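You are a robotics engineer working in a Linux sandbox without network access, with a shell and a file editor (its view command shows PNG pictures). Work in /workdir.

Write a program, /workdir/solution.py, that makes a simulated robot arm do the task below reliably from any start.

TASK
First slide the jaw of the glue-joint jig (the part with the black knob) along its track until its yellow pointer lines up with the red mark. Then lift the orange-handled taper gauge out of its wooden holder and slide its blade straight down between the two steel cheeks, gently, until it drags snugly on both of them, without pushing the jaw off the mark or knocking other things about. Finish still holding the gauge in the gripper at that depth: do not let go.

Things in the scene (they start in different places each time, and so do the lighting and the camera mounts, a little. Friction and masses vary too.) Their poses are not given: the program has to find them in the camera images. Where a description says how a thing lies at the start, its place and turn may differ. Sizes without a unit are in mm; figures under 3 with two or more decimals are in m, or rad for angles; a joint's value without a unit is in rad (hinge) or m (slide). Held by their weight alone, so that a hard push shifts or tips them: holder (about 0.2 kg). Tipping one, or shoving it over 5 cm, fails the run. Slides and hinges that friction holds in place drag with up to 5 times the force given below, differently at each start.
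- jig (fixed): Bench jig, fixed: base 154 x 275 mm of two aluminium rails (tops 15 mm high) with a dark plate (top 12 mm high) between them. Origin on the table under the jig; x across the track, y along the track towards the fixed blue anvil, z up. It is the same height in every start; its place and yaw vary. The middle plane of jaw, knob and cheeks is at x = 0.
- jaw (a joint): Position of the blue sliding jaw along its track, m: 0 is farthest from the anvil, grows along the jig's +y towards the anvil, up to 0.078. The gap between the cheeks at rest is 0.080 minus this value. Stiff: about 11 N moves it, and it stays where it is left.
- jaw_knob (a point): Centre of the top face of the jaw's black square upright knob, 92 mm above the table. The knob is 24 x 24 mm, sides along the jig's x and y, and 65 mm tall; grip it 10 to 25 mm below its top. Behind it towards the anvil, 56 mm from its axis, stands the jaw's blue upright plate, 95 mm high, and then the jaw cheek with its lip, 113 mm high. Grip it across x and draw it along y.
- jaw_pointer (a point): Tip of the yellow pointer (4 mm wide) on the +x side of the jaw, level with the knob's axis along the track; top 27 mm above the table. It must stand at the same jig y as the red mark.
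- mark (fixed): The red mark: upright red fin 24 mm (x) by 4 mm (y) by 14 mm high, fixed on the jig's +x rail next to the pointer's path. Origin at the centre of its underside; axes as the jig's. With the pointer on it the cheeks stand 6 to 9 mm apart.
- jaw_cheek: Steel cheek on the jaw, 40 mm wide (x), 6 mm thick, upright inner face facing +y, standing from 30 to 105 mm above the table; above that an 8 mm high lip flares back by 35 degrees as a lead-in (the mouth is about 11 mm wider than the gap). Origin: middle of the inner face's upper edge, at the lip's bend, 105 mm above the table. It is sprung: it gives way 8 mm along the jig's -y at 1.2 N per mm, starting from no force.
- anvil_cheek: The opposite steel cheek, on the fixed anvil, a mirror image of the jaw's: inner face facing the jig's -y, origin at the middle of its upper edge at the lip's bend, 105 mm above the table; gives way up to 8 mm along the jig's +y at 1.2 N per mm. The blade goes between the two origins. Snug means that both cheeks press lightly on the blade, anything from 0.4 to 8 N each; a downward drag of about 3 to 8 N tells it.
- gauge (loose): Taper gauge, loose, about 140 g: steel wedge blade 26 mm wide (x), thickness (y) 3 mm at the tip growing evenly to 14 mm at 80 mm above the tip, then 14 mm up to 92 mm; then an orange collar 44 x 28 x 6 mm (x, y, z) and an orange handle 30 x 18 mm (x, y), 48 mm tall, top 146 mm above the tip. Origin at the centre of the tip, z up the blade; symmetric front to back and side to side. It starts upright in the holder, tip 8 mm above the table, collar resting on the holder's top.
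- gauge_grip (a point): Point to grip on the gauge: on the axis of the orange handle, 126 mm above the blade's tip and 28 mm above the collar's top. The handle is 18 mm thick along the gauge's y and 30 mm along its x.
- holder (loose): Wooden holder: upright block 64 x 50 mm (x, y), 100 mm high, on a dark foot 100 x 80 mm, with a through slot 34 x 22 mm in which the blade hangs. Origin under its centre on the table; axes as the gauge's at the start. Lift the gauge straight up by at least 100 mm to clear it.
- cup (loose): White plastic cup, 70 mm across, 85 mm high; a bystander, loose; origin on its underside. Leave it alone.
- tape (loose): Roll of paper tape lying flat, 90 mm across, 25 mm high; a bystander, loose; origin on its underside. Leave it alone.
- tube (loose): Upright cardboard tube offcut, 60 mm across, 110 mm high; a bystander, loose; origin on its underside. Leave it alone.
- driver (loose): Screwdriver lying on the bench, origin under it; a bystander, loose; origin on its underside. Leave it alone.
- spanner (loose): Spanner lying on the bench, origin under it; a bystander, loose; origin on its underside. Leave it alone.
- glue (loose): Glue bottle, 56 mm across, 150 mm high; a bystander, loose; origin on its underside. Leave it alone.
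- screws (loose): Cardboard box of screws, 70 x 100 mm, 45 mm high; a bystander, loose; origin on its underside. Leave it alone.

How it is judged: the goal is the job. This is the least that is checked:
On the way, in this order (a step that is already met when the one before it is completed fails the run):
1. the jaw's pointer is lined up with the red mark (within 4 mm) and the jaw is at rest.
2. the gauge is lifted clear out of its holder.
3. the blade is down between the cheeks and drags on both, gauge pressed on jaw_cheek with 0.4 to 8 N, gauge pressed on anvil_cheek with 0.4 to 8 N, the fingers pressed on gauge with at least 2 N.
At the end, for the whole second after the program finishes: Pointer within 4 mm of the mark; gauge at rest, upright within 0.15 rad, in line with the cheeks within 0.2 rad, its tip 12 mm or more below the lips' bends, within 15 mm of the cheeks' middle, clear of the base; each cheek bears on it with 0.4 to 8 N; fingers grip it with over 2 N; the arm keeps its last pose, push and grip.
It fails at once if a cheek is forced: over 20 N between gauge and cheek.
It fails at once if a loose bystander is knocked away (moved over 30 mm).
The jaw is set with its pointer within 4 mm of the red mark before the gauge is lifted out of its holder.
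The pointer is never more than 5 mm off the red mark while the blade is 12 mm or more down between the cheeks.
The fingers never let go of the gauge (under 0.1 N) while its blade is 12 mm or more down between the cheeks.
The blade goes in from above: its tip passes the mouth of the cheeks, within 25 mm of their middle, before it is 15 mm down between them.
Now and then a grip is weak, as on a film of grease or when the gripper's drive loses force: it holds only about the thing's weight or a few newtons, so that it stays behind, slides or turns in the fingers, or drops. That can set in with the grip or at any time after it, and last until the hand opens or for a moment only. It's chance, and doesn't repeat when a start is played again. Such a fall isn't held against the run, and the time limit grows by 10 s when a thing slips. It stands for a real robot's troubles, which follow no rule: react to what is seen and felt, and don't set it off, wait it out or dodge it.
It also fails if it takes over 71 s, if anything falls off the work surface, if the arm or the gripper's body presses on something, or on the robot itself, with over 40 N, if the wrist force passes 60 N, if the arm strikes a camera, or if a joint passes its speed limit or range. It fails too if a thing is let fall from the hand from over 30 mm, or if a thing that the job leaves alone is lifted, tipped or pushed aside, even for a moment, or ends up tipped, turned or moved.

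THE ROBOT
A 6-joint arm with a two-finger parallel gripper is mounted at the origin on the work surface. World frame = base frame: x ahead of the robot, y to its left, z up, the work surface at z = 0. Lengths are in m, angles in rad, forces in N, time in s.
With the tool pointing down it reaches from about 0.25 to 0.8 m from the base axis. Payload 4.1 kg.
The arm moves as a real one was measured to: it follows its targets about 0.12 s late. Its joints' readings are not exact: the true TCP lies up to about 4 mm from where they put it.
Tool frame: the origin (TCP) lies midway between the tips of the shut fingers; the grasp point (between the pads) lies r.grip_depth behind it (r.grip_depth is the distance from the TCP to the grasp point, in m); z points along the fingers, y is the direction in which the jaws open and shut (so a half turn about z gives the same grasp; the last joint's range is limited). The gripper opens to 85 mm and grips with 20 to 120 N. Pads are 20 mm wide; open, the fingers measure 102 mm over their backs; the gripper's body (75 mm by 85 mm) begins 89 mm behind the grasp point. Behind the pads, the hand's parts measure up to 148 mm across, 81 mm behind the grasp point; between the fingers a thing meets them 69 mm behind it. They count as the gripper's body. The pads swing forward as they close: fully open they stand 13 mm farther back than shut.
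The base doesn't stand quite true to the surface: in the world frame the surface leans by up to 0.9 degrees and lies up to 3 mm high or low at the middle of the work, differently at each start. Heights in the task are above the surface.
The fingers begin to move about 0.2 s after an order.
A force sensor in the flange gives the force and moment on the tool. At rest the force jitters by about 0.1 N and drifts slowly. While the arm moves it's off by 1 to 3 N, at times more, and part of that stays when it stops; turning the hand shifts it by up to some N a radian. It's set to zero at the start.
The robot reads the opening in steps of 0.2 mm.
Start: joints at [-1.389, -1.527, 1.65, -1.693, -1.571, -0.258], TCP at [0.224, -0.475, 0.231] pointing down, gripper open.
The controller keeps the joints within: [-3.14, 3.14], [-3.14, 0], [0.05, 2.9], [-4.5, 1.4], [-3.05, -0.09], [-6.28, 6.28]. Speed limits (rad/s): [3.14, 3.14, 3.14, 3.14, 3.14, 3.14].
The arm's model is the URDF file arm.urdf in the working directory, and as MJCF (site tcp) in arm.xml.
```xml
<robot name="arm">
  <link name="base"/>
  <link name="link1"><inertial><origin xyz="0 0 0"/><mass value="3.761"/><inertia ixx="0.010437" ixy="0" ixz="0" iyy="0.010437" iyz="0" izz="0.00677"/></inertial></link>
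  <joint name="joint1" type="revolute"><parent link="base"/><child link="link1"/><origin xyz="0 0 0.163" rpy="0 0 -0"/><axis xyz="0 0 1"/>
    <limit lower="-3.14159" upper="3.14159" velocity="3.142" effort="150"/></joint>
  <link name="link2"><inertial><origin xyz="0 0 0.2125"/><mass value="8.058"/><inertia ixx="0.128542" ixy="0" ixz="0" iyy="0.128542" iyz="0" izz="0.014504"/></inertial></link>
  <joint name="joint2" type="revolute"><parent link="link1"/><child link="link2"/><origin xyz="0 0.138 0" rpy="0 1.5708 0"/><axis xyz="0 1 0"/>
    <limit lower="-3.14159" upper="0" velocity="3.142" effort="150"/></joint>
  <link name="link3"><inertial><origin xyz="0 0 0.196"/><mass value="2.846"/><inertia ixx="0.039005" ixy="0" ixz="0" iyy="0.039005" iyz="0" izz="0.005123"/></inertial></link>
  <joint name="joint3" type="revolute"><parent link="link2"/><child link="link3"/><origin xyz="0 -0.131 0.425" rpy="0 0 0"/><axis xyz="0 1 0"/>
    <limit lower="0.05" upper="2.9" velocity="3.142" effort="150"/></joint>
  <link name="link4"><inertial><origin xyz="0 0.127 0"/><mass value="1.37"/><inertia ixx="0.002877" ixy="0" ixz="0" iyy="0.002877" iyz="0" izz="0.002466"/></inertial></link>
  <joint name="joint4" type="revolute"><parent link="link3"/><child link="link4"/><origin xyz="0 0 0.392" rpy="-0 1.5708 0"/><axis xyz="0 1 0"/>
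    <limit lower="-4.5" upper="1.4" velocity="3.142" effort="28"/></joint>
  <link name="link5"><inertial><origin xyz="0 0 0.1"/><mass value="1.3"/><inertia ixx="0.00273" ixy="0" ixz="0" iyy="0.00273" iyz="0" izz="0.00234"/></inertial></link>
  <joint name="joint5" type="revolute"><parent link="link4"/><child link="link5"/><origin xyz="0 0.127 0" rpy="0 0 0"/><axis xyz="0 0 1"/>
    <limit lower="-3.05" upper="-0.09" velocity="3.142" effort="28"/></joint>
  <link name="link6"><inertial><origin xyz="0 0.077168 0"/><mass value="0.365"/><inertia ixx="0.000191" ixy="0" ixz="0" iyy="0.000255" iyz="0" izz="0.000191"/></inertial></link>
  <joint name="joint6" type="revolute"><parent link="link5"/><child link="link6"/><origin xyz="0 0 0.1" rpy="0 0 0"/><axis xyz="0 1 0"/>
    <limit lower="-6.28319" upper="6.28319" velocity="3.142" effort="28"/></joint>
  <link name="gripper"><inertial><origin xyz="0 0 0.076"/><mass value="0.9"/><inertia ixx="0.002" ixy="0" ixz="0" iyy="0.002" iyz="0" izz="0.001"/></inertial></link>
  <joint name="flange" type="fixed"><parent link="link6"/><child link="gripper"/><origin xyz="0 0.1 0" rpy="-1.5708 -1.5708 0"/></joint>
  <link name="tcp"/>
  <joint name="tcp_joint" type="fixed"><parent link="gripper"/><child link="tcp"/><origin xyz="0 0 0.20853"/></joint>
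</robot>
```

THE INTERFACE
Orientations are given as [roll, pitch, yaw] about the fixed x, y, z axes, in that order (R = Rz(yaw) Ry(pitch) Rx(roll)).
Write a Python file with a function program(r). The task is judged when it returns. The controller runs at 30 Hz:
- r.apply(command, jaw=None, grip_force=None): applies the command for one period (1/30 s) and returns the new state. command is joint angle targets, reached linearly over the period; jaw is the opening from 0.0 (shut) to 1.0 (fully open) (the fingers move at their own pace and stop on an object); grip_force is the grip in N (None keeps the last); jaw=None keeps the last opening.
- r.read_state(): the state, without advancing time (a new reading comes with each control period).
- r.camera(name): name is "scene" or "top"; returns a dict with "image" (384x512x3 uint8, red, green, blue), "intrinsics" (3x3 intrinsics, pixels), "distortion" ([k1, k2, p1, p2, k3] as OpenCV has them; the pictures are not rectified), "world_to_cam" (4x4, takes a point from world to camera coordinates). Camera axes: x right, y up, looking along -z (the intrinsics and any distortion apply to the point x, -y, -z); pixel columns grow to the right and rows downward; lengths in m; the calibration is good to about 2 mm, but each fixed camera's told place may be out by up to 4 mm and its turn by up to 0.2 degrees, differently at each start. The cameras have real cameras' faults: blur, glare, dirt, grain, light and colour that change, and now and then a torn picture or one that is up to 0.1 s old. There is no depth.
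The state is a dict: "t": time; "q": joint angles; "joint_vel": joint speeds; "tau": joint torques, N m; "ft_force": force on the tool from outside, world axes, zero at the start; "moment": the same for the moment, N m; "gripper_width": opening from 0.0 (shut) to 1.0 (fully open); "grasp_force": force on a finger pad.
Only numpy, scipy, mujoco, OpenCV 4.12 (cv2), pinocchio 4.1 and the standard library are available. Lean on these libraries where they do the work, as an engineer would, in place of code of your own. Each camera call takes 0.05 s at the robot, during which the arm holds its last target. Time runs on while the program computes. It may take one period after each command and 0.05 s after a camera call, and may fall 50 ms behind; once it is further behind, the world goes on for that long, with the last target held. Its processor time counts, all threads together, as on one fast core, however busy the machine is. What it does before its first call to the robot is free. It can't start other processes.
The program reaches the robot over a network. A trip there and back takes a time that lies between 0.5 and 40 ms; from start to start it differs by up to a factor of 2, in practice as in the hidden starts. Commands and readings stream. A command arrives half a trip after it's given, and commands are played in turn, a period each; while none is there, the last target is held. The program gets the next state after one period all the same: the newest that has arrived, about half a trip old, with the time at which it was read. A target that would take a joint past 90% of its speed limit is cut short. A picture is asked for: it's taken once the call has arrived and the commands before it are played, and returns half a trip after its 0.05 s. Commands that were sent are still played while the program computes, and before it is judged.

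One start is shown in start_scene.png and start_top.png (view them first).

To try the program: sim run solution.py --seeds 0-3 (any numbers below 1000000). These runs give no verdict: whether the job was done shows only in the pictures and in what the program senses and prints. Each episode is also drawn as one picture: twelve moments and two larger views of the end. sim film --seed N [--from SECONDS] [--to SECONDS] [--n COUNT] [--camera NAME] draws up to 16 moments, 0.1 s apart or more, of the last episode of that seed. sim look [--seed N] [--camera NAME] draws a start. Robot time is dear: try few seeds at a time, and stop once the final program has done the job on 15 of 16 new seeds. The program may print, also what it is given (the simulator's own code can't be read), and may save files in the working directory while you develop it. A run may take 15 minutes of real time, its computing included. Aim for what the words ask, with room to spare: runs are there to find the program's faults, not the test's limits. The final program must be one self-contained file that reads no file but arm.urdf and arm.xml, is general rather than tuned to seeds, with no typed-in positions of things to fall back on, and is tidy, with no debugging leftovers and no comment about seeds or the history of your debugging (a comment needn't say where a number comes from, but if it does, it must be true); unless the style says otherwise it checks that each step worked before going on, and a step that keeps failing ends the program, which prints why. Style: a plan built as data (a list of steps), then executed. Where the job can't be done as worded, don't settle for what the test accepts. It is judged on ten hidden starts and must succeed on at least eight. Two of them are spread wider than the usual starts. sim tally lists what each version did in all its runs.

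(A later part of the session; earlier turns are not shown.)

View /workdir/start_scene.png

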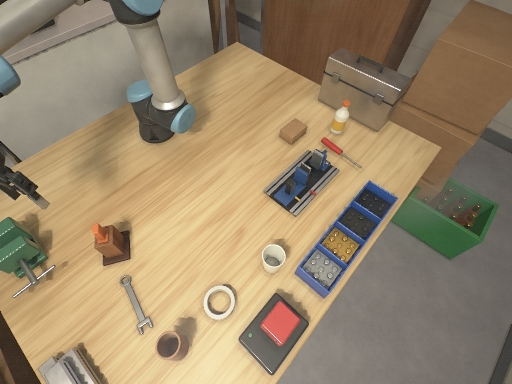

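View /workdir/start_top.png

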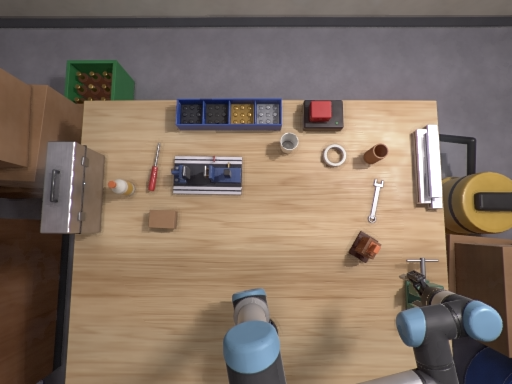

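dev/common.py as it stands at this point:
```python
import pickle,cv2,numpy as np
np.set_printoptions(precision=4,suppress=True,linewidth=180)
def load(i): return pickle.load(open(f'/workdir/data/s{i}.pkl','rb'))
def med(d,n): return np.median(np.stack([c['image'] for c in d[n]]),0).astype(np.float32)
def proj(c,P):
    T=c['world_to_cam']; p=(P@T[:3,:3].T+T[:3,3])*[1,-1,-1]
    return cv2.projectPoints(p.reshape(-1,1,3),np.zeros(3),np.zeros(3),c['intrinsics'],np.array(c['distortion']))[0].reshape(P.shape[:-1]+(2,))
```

```bash
cd /workdir; cat > dev/vis.py <<'E'
import cv2, numpy as np
cv2.setNumThreads(1)
SUB = 6
CORNERS = np.array([[i, j, k] for i in (0, 1) for j in (0, 1) for k in (0, 1)])
FACES = np.array([[0,1,3,2],[4,5,7,6],[0,1,5,4],[2,3,7,6],[1,3,7,5]])
FACE_AXIS=np.array([0,0,1,1,2]); FACE_SIDE=np.array([0,1,0,1,1])
COL=dict(wood=(200,170,125),alu=(190,190,195),dark=(50,50,55),blue=(60,85,145),black=(55,55,55),steel=(120,120,120),yellow=(220,200,80),red=(190,55,60),foot=(65,45,42),block=(135,90,60),orange=(225,115,60))
def rotz(a):
    c,s=np.cos(a),np.sin(a); return np.array([[c,-s,0],[s,c,0],[0,0,1]])
class View:
    def __init__(s, shots):
        c=shots[0]
        s.image=np.median([k['image'] for k in shots],axis=0).astype(np.float32)
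        s.K=np.array(c['intrinsics']); s.dist=np.array(c['distortion'],float)
        T=np.diag([1,-1,-1,1])@c['world_to_cam']
        s.R=T[:3,:3]; s.t=T[:3,3].copy(); s.rvec=cv2.Rodrigues(s.R)[0]; s.eye=-s.R.T@s.t
    def project(s,P):
        P=np.asarray(P,float)
        return cv2.projectPoints(P.reshape(-1,1,3),s.rvec,s.t,s.K,s.dist)[0].reshape(P.shape[:-1]+(2,))
JD=dict(rail_in=47,slot0=59,slot1=65,sled_w=30,sled0=-46,sled1=62,sled_z=27,up_w=28,up0=51,up1=62,face=84,ptr1=52,ptr0z=23,
 anv=74,aup0=92,aup1=102,aup_w=28,aup_z=95,af0=92,af1=132,af_w=32,af_z=24,rib_w=6,rib1=128,rib_z=85,mark_x=64,L=137.5,W=77,knob_z=92,up_z=95,ptr_y=0,lip=5)
def jig_boxes(p,D=JD):
    k,m=p[4]*1000,p[5]*1000; g=D; L=g['L'];W=g['W']
    B=[('dark',0,-g['rail_in'],g['rail_in'],-L,L,0,12)]
    for s in(-1,1):
        B+=[('alu',1,*sorted((s*g['rail_in'],s*W)),-L,L,0,15),('dark',2,*sorted((s*g['slot0'],s*g['slot1'])),-L,L,15,15)]
    B+=[('blue',3,-g['sled_w'],g['sled_w'],k+g['sled0'],k+g['sled1'],13,g['sled_z']),
        ('blue',3,-g['af_w'],g['af_w'],g['af0'],g['af1'],12,g['af_z']),
        ('yellow',4,g['sled_w'],g['ptr1'],k-2+g['ptr_y'],k+2+g['ptr_y'],g['ptr0z'],27),
        ('red',5,g['mark_x']-12,g['mark_x']+12,m-2,m+2,15,29),
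        ('black',6,-12,12,k-12,k+12,g['sled_z'],g['knob_z']),
        ('blue',6,-g['up_w'],g['up_w'],k+g['up0'],k+g['up1'],g['sled_z'],g['up_z']),
        ('steel',6,-20,20,k+g['face']-6,k+g['face'],30,105),
        ('steel',6,-20,20,g['anv'],g['anv']+6,30,105),
        ('blue',6,-g['aup_w'],g['aup_w'],g['aup0'],g['aup1'],g['af_z'],g['aup_z']),
        ('blue',6,-g['rib_w'],g['rib_w'],g['aup1'],g['rib1'],g['af_z'],g['rib_z']),
        ('steel',7,-20,20,k+g['face']-g['lip']-4,k+g['face']-g['lip']+2,105,111),
        ('steel',7,-20,20,g['anv']+g['lip']-2,g['anv']+g['lip']+4,105,111)]
    return B
HD=dict(foot_z=8,fx=50,fy=40,bx=32,by=25,bz=100,top=154)
def holder_boxes(p,D=HD):
    g=D
    return [('foot',0,-g['fx'],g['fx'],-g['fy'],g['fy'],0,g['foot_z']),('block',1,-g['bx'],g['bx'],-g['by'],g['by'],g['foot_z'],g['bz']),('orange',2,-22,22,-14,14,100,106),('orange',3,-15,15,-9,9,106,g['top'])]
def outline(view,boxes,p):
    ext=np.array([b[2:] for b in boxes],float).reshape(-1,3,2)/1000
    R=rotz(p[3])
    return ext,view.project(ext[:,np.arange(3),CORNERS]@R.T+p[:3]),R.T@(view.eye-p[:3])
def window(view,boxes,p,pad):
    uv=outline(view,boxes,p)[1].reshape(-1,2)
    lo=np.maximum(np.floor(uv.min(0)-pad),0).astype(int); hi=np.minimum(np.ceil(uv.max(0)+pad),view.image.shape[1::-1]).astype(int)
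    return lo,hi
def labels(view,boxes,p,win,sub=SUB):
    ext,uv,eye=outline(view,boxes,p); lo,hi=win
    pts=np.round(((uv-lo+.5)*sub-.5)*16).astype(np.int32)
    out=np.zeros(((hi-lo)*sub)[::-1],np.uint8)
    seen=(eye[FACE_AXIS]-ext[:,FACE_AXIS,FACE_SIDE])*(2*FACE_SIDE-1)>0
    seen[ext[:,2,0]==ext[:,2,1],:4]=False
    far=np.linalg.norm(ext.mean(2)[:,:2]-eye[:2],axis=1)
    for i in np.lexsort((-far,[b[1] for b in boxes])):
        for f in np.flatnonzero(seen[i]):
            cv2.fillConvexPoly(out,pts[i,FACES[f]],int(1+5*i+f),shift=4)
    return out
def palette(boxes):
    return np.array([COL['wood']]+[np.array(COL[b[0]])*s for b in boxes for s in (.75,.75,.75,.75,1)],np.float32)
def paint(lab,colours,blur,sub=SUB):
    lut=np.zeros((256,1,3),np.float32); lut[:len(colours),0]=colours
    im=cv2.LUT(cv2.merge([lab]*3),lut)
    im=cv2.resize(im,None,fx=1/sub,fy=1/sub,interpolation=cv2.INTER_AREA)
    return cv2.GaussianBlur(im,(0,0),blur)
PSF=0.55
def linearise(view,model,p,free,steps,extra,psf=None):
    psf=psf or PSF
    boxes=model(p); win=lo,hi=window(view,boxes,p,6); w,h=hi-lo
    blur=np.hypot(psf,extra)
    img=view.image[lo[1]:hi[1],lo[0]:hi[0]]
    if extra: img=cv2.GaussianBlur(img,(0,0),extra)
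    lab=labels(view,boxes,p,win); n=1+5*len(boxes)
    cell=(np.arange(h*SUB)[:,None]//SUB*w+np.arange(w*SUB)//SUB)*n
    cover=np.bincount((cell+lab).ravel(),minlength=h*w*n).reshape(h,w,n).astype(np.float32)/SUB**2
    used=np.flatnonzero(cover.any((0,1)))
    mask=cv2.dilate((cover[...,0]<1).astype(np.uint8),np.ones((5,5),np.uint8))>0
    A=cv2.GaussianBlur(np.ascontiguousarray(cover[...,used]),(0,0),blur)[mask].astype(float)
    y=img[mask].astype(float)
    nominal=palette(boxes)
    guess=A@nominal[used]
    gain=np.array([np.polyfit(guess[:,c],y[:,c],1) for c in range(3)])
    prior=nominal*gain[:,0]+gain[:,1]
    corr=np.corrcoef((guess-guess.mean(0)).ravel(),(y-y.mean(0)).ravel())[0,1]
    wt=np.ones(len(y)); colours=prior.copy()
    for _ in range(3):
        Aw=A*wt[:,None]; N=np.linalg.inv(Aw.T@A+.15*np.eye(len(used)))
        colours[used]=prior[used]+N@(Aw.T@(y-A@prior[used]))
        res=y-A@colours[used]; e=np.linalg.norm(res,axis=1)
        wt0=wt; wt=1/(1+(e/(2.5*np.median(e)))**2)
    J=[]
    for i in free:
        d=np.zeros(len(p)); d[i]=steps[i]
        a,b=(paint(labels(view,model(p+s*d),p+s*d,win),colours,blur)[mask] for s in(1,-1))
        j=(a-b)/(2*steps[i]); J.append((j-A@(N@(Aw.T@j))).ravel())
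    J=np.array(J); W=np.repeat(wt0,3)/np.median(e)**2
    return (J*W)@J.T,(J*W)@res.ravel(),dict(corr=corr,rms=np.sqrt(np.mean(e**2)),fit=1-np.mean(e**2)/y.var(0).sum(),img=img,syn=paint(lab,colours,blur),colours=colours)
STEP=np.array([.001,.001,.001,.012,.001,.001])
def refine(view,model,p,free,sched=(2,2,1.2,1.2,.6,0,0,0)):
    p=np.array(p,float)
    for x in sched:
        H,g,info=linearise(view,model,p,free,STEP,x)
        p[free]+=np.clip(np.linalg.solve(H+np.diag(.02/STEP[free]**2),g),-6*STEP[free],6*STEP[free])
    info['sd']=np.sqrt(np.diag(np.linalg.inv(H)))
    return p,info
GRID=.004
def rectify(view,z,xs,ys):
    X,Y=np.meshgrid(xs,ys,indexing='ij')
    uv=view.project(np.stack([X,Y,np.full_like(X,z)],-1)).astype(np.float32)
    return cv2.remap(view.image,uv[...,0],uv[...,1],cv2.INTER_LINEAR)
def likeness(view,model,p,win=None):
    boxes=model(p); win=lo,hi=win or window(view,boxes,p,4)
    syn=paint(labels(view,boxes,p,win,2),palette(boxes),.7,2)
    return syn,lo,hi
def match(view,model,p,reach):
    """best image shift of the nominal rendering"""
    syn,lo,hi=likeness(view,model,p)
    if min(lo)<reach or (hi+reach>view.image.shape[1::-1]).any(): return -1,p
    sc=cv2.matchTemplate(view.feat[lo[1]-reach:hi[1]+reach,lo[0]-reach:hi[0]+reach],feature(syn),cv2.TM_CCOEFF_NORMED)
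    _,best,_,at=cv2.minMaxLoc(sc)
    uv=view.project(p[:3]+np.array([[0,0,0],[.01,0,0],[0,.01,0]]))
    q=p.copy(); q[:2]+=.01*np.linalg.solve((uv[1:]-uv[0]).T,np.array(at)-reach)
    return best,q
def feature(im):
    r,g,b=cv2.split(np.log(im+20))
    return cv2.merge([(r+g+b)/3,2*(r-g),1.5*(g-b)])
XS=np.arange(.15,.95,GRID); YS=np.arange(-.7,.7,GRID)
def coarse_jig(top):
    flat=feature(rectify(top,.015,XS,YS)); flat=cv2.resize(flat,None,fx=.5,fy=.5,interpolation=cv2.INTER_AREA)
    c=np.array([XS.mean(),YS.mean(),0]); out=[]
    import copy
    loc=np.arange(-.17,.171,GRID)[:84]; 
    for yaw in np.arange(-np.pi,np.pi,np.pi/24):
        p=np.array([*c,yaw,-.075,-.02]); syn,lo,hi=likeness(top,jig_boxes,p)
        v=copy.copy(top); v.image=np.empty_like(top.image); v.image[:]=COL['wood']; v.image[lo[1]:hi[1],lo[0]:hi[0]]=syn
        t=cv2.resize(feature(rectify(v,.015,c[0]+loc,c[1]+loc)),None,fx=.5,fy=.5,interpolation=cv2.INTER_AREA)
        _,s,_,(j,i)=cv2.minMaxLoc(cv2.matchTemplate(flat,t,cv2.TM_CCOEFF_NORMED))
        p[:2]=XS[2*i]-loc[0],YS[2*j]-loc[0]; out.append((s,p))
    return sorted(out,key=lambda a:-a[0])
def coarse_holder(views):
    sc=[]
    for v in views:
        f=feature(rectify(v,.135,XS,YS))[...,1]
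        sc.append(cv2.GaussianBlur(f,(0,0),2)-cv2.GaussianBlur(f,(0,0),10))
    sc=np.minimum(*sc); out=[]
    for _ in range(5):
        _,s,_,(j,i)=cv2.minMaxLoc(sc); cv2.circle(sc,(j,i),12,-1,-1)
        best=[]
        for yaw in np.arange(-np.pi/2,np.pi/2,np.pi/12):
            m=[match(v,holder_boxes,np.array([XS[i],YS[j],0,yaw]),5) for v in views]
            best.append((np.mean([a[0] for a in m]),[a[1] for a in m],s))
        out.append(max(best,key=lambda a:a[0]))
    return sorted(out,key=lambda a:-a[0])
E
cat > dev/t1.py <<'E'
from common import *; from vis import *; import time
res={}; tiles=[]
for i in range(24):
    d=load(i); V=[View(d[n]) for n in('top','scene')]
    for v in V: v.feat=feature(v.image)
    t=time.process_time()
    cj=coarse_jig(V[0]); t1=time.process_time(); ch=coarse_holder(V); t2=time.process_time()
    p0=cj[0][1]
    alt=max(s for s,p in cj if abs(np.sin((p[3]-p0[3])/2))>.3)
    P=[];row=[]
    for v in V:
        best=max((match(v,jig_boxes,p0+[0,0,0,a,k,0],4) for a in(-.06,0,.06) for k in np.arange(-.02,.04,.008)),key=lambda a:a[0])
        p,info=refine(v,jig_boxes,best[1],[0,1,3,4,5]); P.append(p); row+=[info['img'],info['syn']]
    H=[]
    for v,h in zip(V,ch[0][1]):
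        p,inf=refine(v,holder_boxes,h,[0,1,3]); H.append(p); row+=[inf['img'],inf['syn']]
    print(i,'jig %.2f alt %.2f'%(cj[0][0],alt),P[0],(P[1]-P[0])*1000,'hol %.2f %.2f'%(ch[0][0],ch[1][0]),H[0],(H[1]-H[0])*1000,'t %.2f %.2f %.2f'%(t1-t,t2-t1,time.process_time()-t2))
    res[i]=(P,H); tiles.append(np.hstack([cv2.resize(a,(250,250),interpolation=cv2.INTER_CUBIC) for a in row]))
pickle.dump(res,open('/workdir/data/fit.pkl','wb'))
cv2.imwrite('/tmp/fit.png',np.vstack(tiles[:6])[...,::-1].clip(0,255).astype(np.uint8))
E
cd dev; OMP_NUM_THREADS=1 OPENBLAS_NUM_THREADS=1 python t1.py
```

View /tmp/fit.png

```text
0 jig 0.88 alt 0.81 [ 0.5108  0.1508  0.     -0.243  -0.0727 -0.0265] [-9.9807 -0.2807  0.      0.3822 16.778   2.7166] hol 0.86 0.46 [ 0.4082 -0.1778  0.     -0.2113] [ -8.9711  -0.3885   0.     -18.1129] t 0.31 0.23 0.71
1 jig 0.88 alt 0.78 [ 0.637   0.0923  0.      0.2243 -0.077  -0.0294] [ 4.996  -8.4172  0.      2.7077  0.2439  1.1107] hol 0.89 0.48 [ 0.418  -0.2744  0.      0.2071] [ 5.8615 -5.788   0.     -2.9157] t 0.33 0.20 0.61
2 jig 0.86 alt 0.81 [ 0.6437  0.1376  0.     -0.2058 -0.0878 -0.0188] [-6.5868  3.2309  0.      9.1029  1.1628 -1.4667] hol 0.87 0.50 [ 0.4867 -0.3561  0.     -0.7545] [-1.1716  1.0282  0.     -1.4019] t 0.31 0.21 0.70
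3 jig 0.83 alt 0.74 [ 0.5325 -0.0385  0.      0.0437 -0.0855 -0.0231] [ 0.87   -1.0673  0.      1.0306  3.141   4.0155] hol 0.88 0.50 [ 0.4277 -0.2667  0.     -0.0304] [2.7496 1.7112 0.     8.4603] t 0.33 0.23 0.74
4 jig 0.88 alt 0.80 [ 0.5979  0.1699  0.     -0.2127 -0.0878 -0.0261] [-1.7065  4.7258  0.      3.7409 -0.5913  0.9901] hol 0.89 0.46 [ 0.6452 -0.2084  0.      0.0698] [ 0.9115  1.9938  0.     24.8133] t 0.36 0.23 0.77
5 jig 0.84 alt 0.77 [ 0.5519  0.2433  0.     -0.1121 -0.0898 -0.0229] [-1.3717 -0.7452  0.      8.666   3.2104  4.4424] hol 0.88 0.46 [ 0.455  -0.3133  0.     -0.7668] [ 4.7852 -3.58    0.     19.1849] t 0.37 0.22 0.62
6 jig 0.86 alt 0.77 [ 0.4459  0.1123  0.     -0.0591 -0.08   -0.0224] [ 0.5573  0.6642  0.     -0.0718  4.7556  3.4545] hol 0.86 0.47 [ 0.4571 -0.2827  0.      0.3448] [  1.6822   2.6409   0.     -39.022 ] t 0.30 0.19 0.55
7 jig 0.89 alt 0.81 [ 0.4634  0.1232  0.     -0.134  -0.0603 -0.0239] [-0.843   3.1107  0.     -3.3392  1.8004  1.6856] hol 0.88 0.50 [ 0.4297 -0.3009  0.     -0.2901] [-0.4448  1.5223  0.     11.115 ] t 0.43 0.29 0.92
8 jig 0.93 alt 0.83 [ 0.5594  0.1803  0.      0.1417 -0.0807 -0.028 ] [ 5.3227 -1.5153  0.      1.2395 -0.6371  1.9777] hol 0.85 0.51 [ 0.4504 -0.3592  0.     -0.352 ] [ 5.6183 -1.6848  0.     22.6809] t 0.43 0.28 0.64
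9 jig 0.84 alt 0.77 [ 0.5325  0.1138  0.      0.138  -0.0518 -0.0229] [-7.347   1.4424  0.      2.161   2.8888  2.3416] hol 0.90 0.48 [ 0.4806 -0.3679  0.     -0.7622] [-8.344   2.1208  0.      4.5502] t 0.29 0.18 0.57
10 jig 0.85 alt 0.76 [ 0.6253 -0.0447  0.     -0.1782 -0.0612 -0.0239] [2.144  1.1732 0.     1.8284 7.3793 1.3485] hol 0.87 0.48 [ 0.4783 -0.2391  0.     -0.2565] [ 2.6291  2.7427  0.     -0.3598] t 0.29 0.18 0.64
11 jig 0.87 alt 0.81 [ 0.4471  0.2108  0.     -0.2337 -0.0908 -0.0233] [ 4.0867 -3.0163  0.     -1.3838 -0.0211 -1.4544] hol 0.86 0.43 [ 0.5888 -0.3302  0.     -0.3898] [ 1.8715 -1.4715  0.      8.6063] t 0.33 0.20 0.58
12 jig 0.86 alt 0.79 [ 0.5592  0.2603  0.     -0.1608 -0.0932 -0.0262] [ 2.8259 -4.344   0.     -1.1349 -0.642  -0.6463] hol 0.86 0.49 [ 0.5637 -0.2104  0.      0.1783] [ 0.8527 -2.8928  0.     -8.5646] t 0.32 0.21 0.66
13 jig 0.81 alt 0.77 [ 0.6033  0.2518  0.     -0.1185 -0.1067 -0.0261] [-4.4034 -4.8438  0.      0.4132 15.5701  5.8784] hol 0.87 0.48 [ 0.5698 -0.1928  0.      0.6222] [-3.0863 -1.8398  0.      6.2336] t 0.32 0.19 0.60
14 jig 0.86 alt 0.79 [ 0.5243 -0.0245  0.      0.1817 -0.07   -0.0268] [ 1.1884 -2.861   0.      0.5451  5.7866  2.1723] hol 0.78 0.47 [ 0.5356 -0.2474  0.      0.0252] [ 2.9271 -0.3863  0.     34.9158] t 0.30 0.19 0.64
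15 jig 0.88 alt 0.82 [ 0.588   0.1045  0.     -0.2281 -0.0824 -0.0263] [ 2.3226 -3.1113  0.      6.8927 -0.6298 -0.0268] hol 0.85 0.47 [ 0.3785 -0.18    0.      0.2831] [ 4.9262 -6.9603  0.     24.8852] t 0.30 0.19 0.68
16 jig 0.87 alt 0.79 [ 0.6067  0.0451  0.     -0.0767 -0.0607 -0.0264] [ 3.1844  5.0984  0.     -2.0949  1.2526 -0.2027] hol 0.83 0.46 [ 0.4579 -0.2099  0.      0.566 ] [  1.8314   6.6253   0.     -18.9326] t 0.30 0.20 0.78
17 jig 0.88 alt 0.79 [ 0.5954  0.0967  0.     -0.0667 -0.0677 -0.0267] [ 5.8413 -6.7599  0.      6.989   6.7692  7.2776] hol 0.85 0.47 [ 0.4415 -0.3926  0.      0.0643] [ 9.0708 -5.2278  0.      3.588 ] t 0.41 0.27 0.84
18 jig 0.84 alt 0.79 [ 0.4462  0.013   0.     -0.2083 -0.0719 -0.0243] [ 3.4356 -3.0554  0.     -2.6184  4.6198  1.9194] hol 0.89 0.48 [ 0.5466 -0.4127  0.     -0.0227] [ 2.1039 -0.7927  0.     -3.0273] t 0.30 0.19 0.67
19 jig 0.89 alt 0.81 [ 0.4712  0.2166  0.     -0.2164 -0.0772 -0.0266] [-6.2265 -2.7062  0.      3.4807  3.7702  1.41  ] hol 0.81 0.55 [ 0.3879 -0.3556  0.     -0.0552] [-4.2178 -6.3459  0.     -4.2746] t 0.32 0.21 0.67
20 jig 0.85 alt 0.78 [ 0.5077  0.1028  0.      0.013  -0.0534 -0.0266] [  3.0786  -0.7919   0.     -10.0128   0.6094   1.6688] hol 0.84 0.50 [ 0.4734 -0.425   0.     -0.5891] [  3.8522   6.3031   0.     -60.9173] t 0.31 0.19 0.56
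21 jig 0.86 alt 0.79 [ 0.467   0.1488  0.     -0.2053 -0.0963 -0.0237] [ -5.7324  -5.423    0.     -29.6598  10.1578  12.1837] hol 0.79 0.49 [ 0.6249 -0.3399  0.      0.2575] [-6.5877 -5.907   0.     95.373 ] t 0.35 0.28 0.65
22 jig 0.86 alt 0.80 [ 0.4905  0.0902  0.      0.0765 -0.0596 -0.0236] [-1.0247 -0.3561  0.     -1.7274  4.1048  4.204 ] hol 0.86 0.51 [ 0.5703 -0.2728  0.     -0.304 ] [  0.0517   3.6611   0.     -10.4509] t 0.30 0.21 0.60
23 jig 0.70 alt 0.65 [ 0.5641  0.0712  0.     -0.1964 -0.0873 -0.0238] [-2.8391  5.4244  0.     -0.0664  0.5337  0.8158] hol 0.85 0.49 [ 0.5878 -0.3402  0.     -0.4552] [-3.5192  6.365   0.      4.5979] t 0.30 0.18 0.62
```

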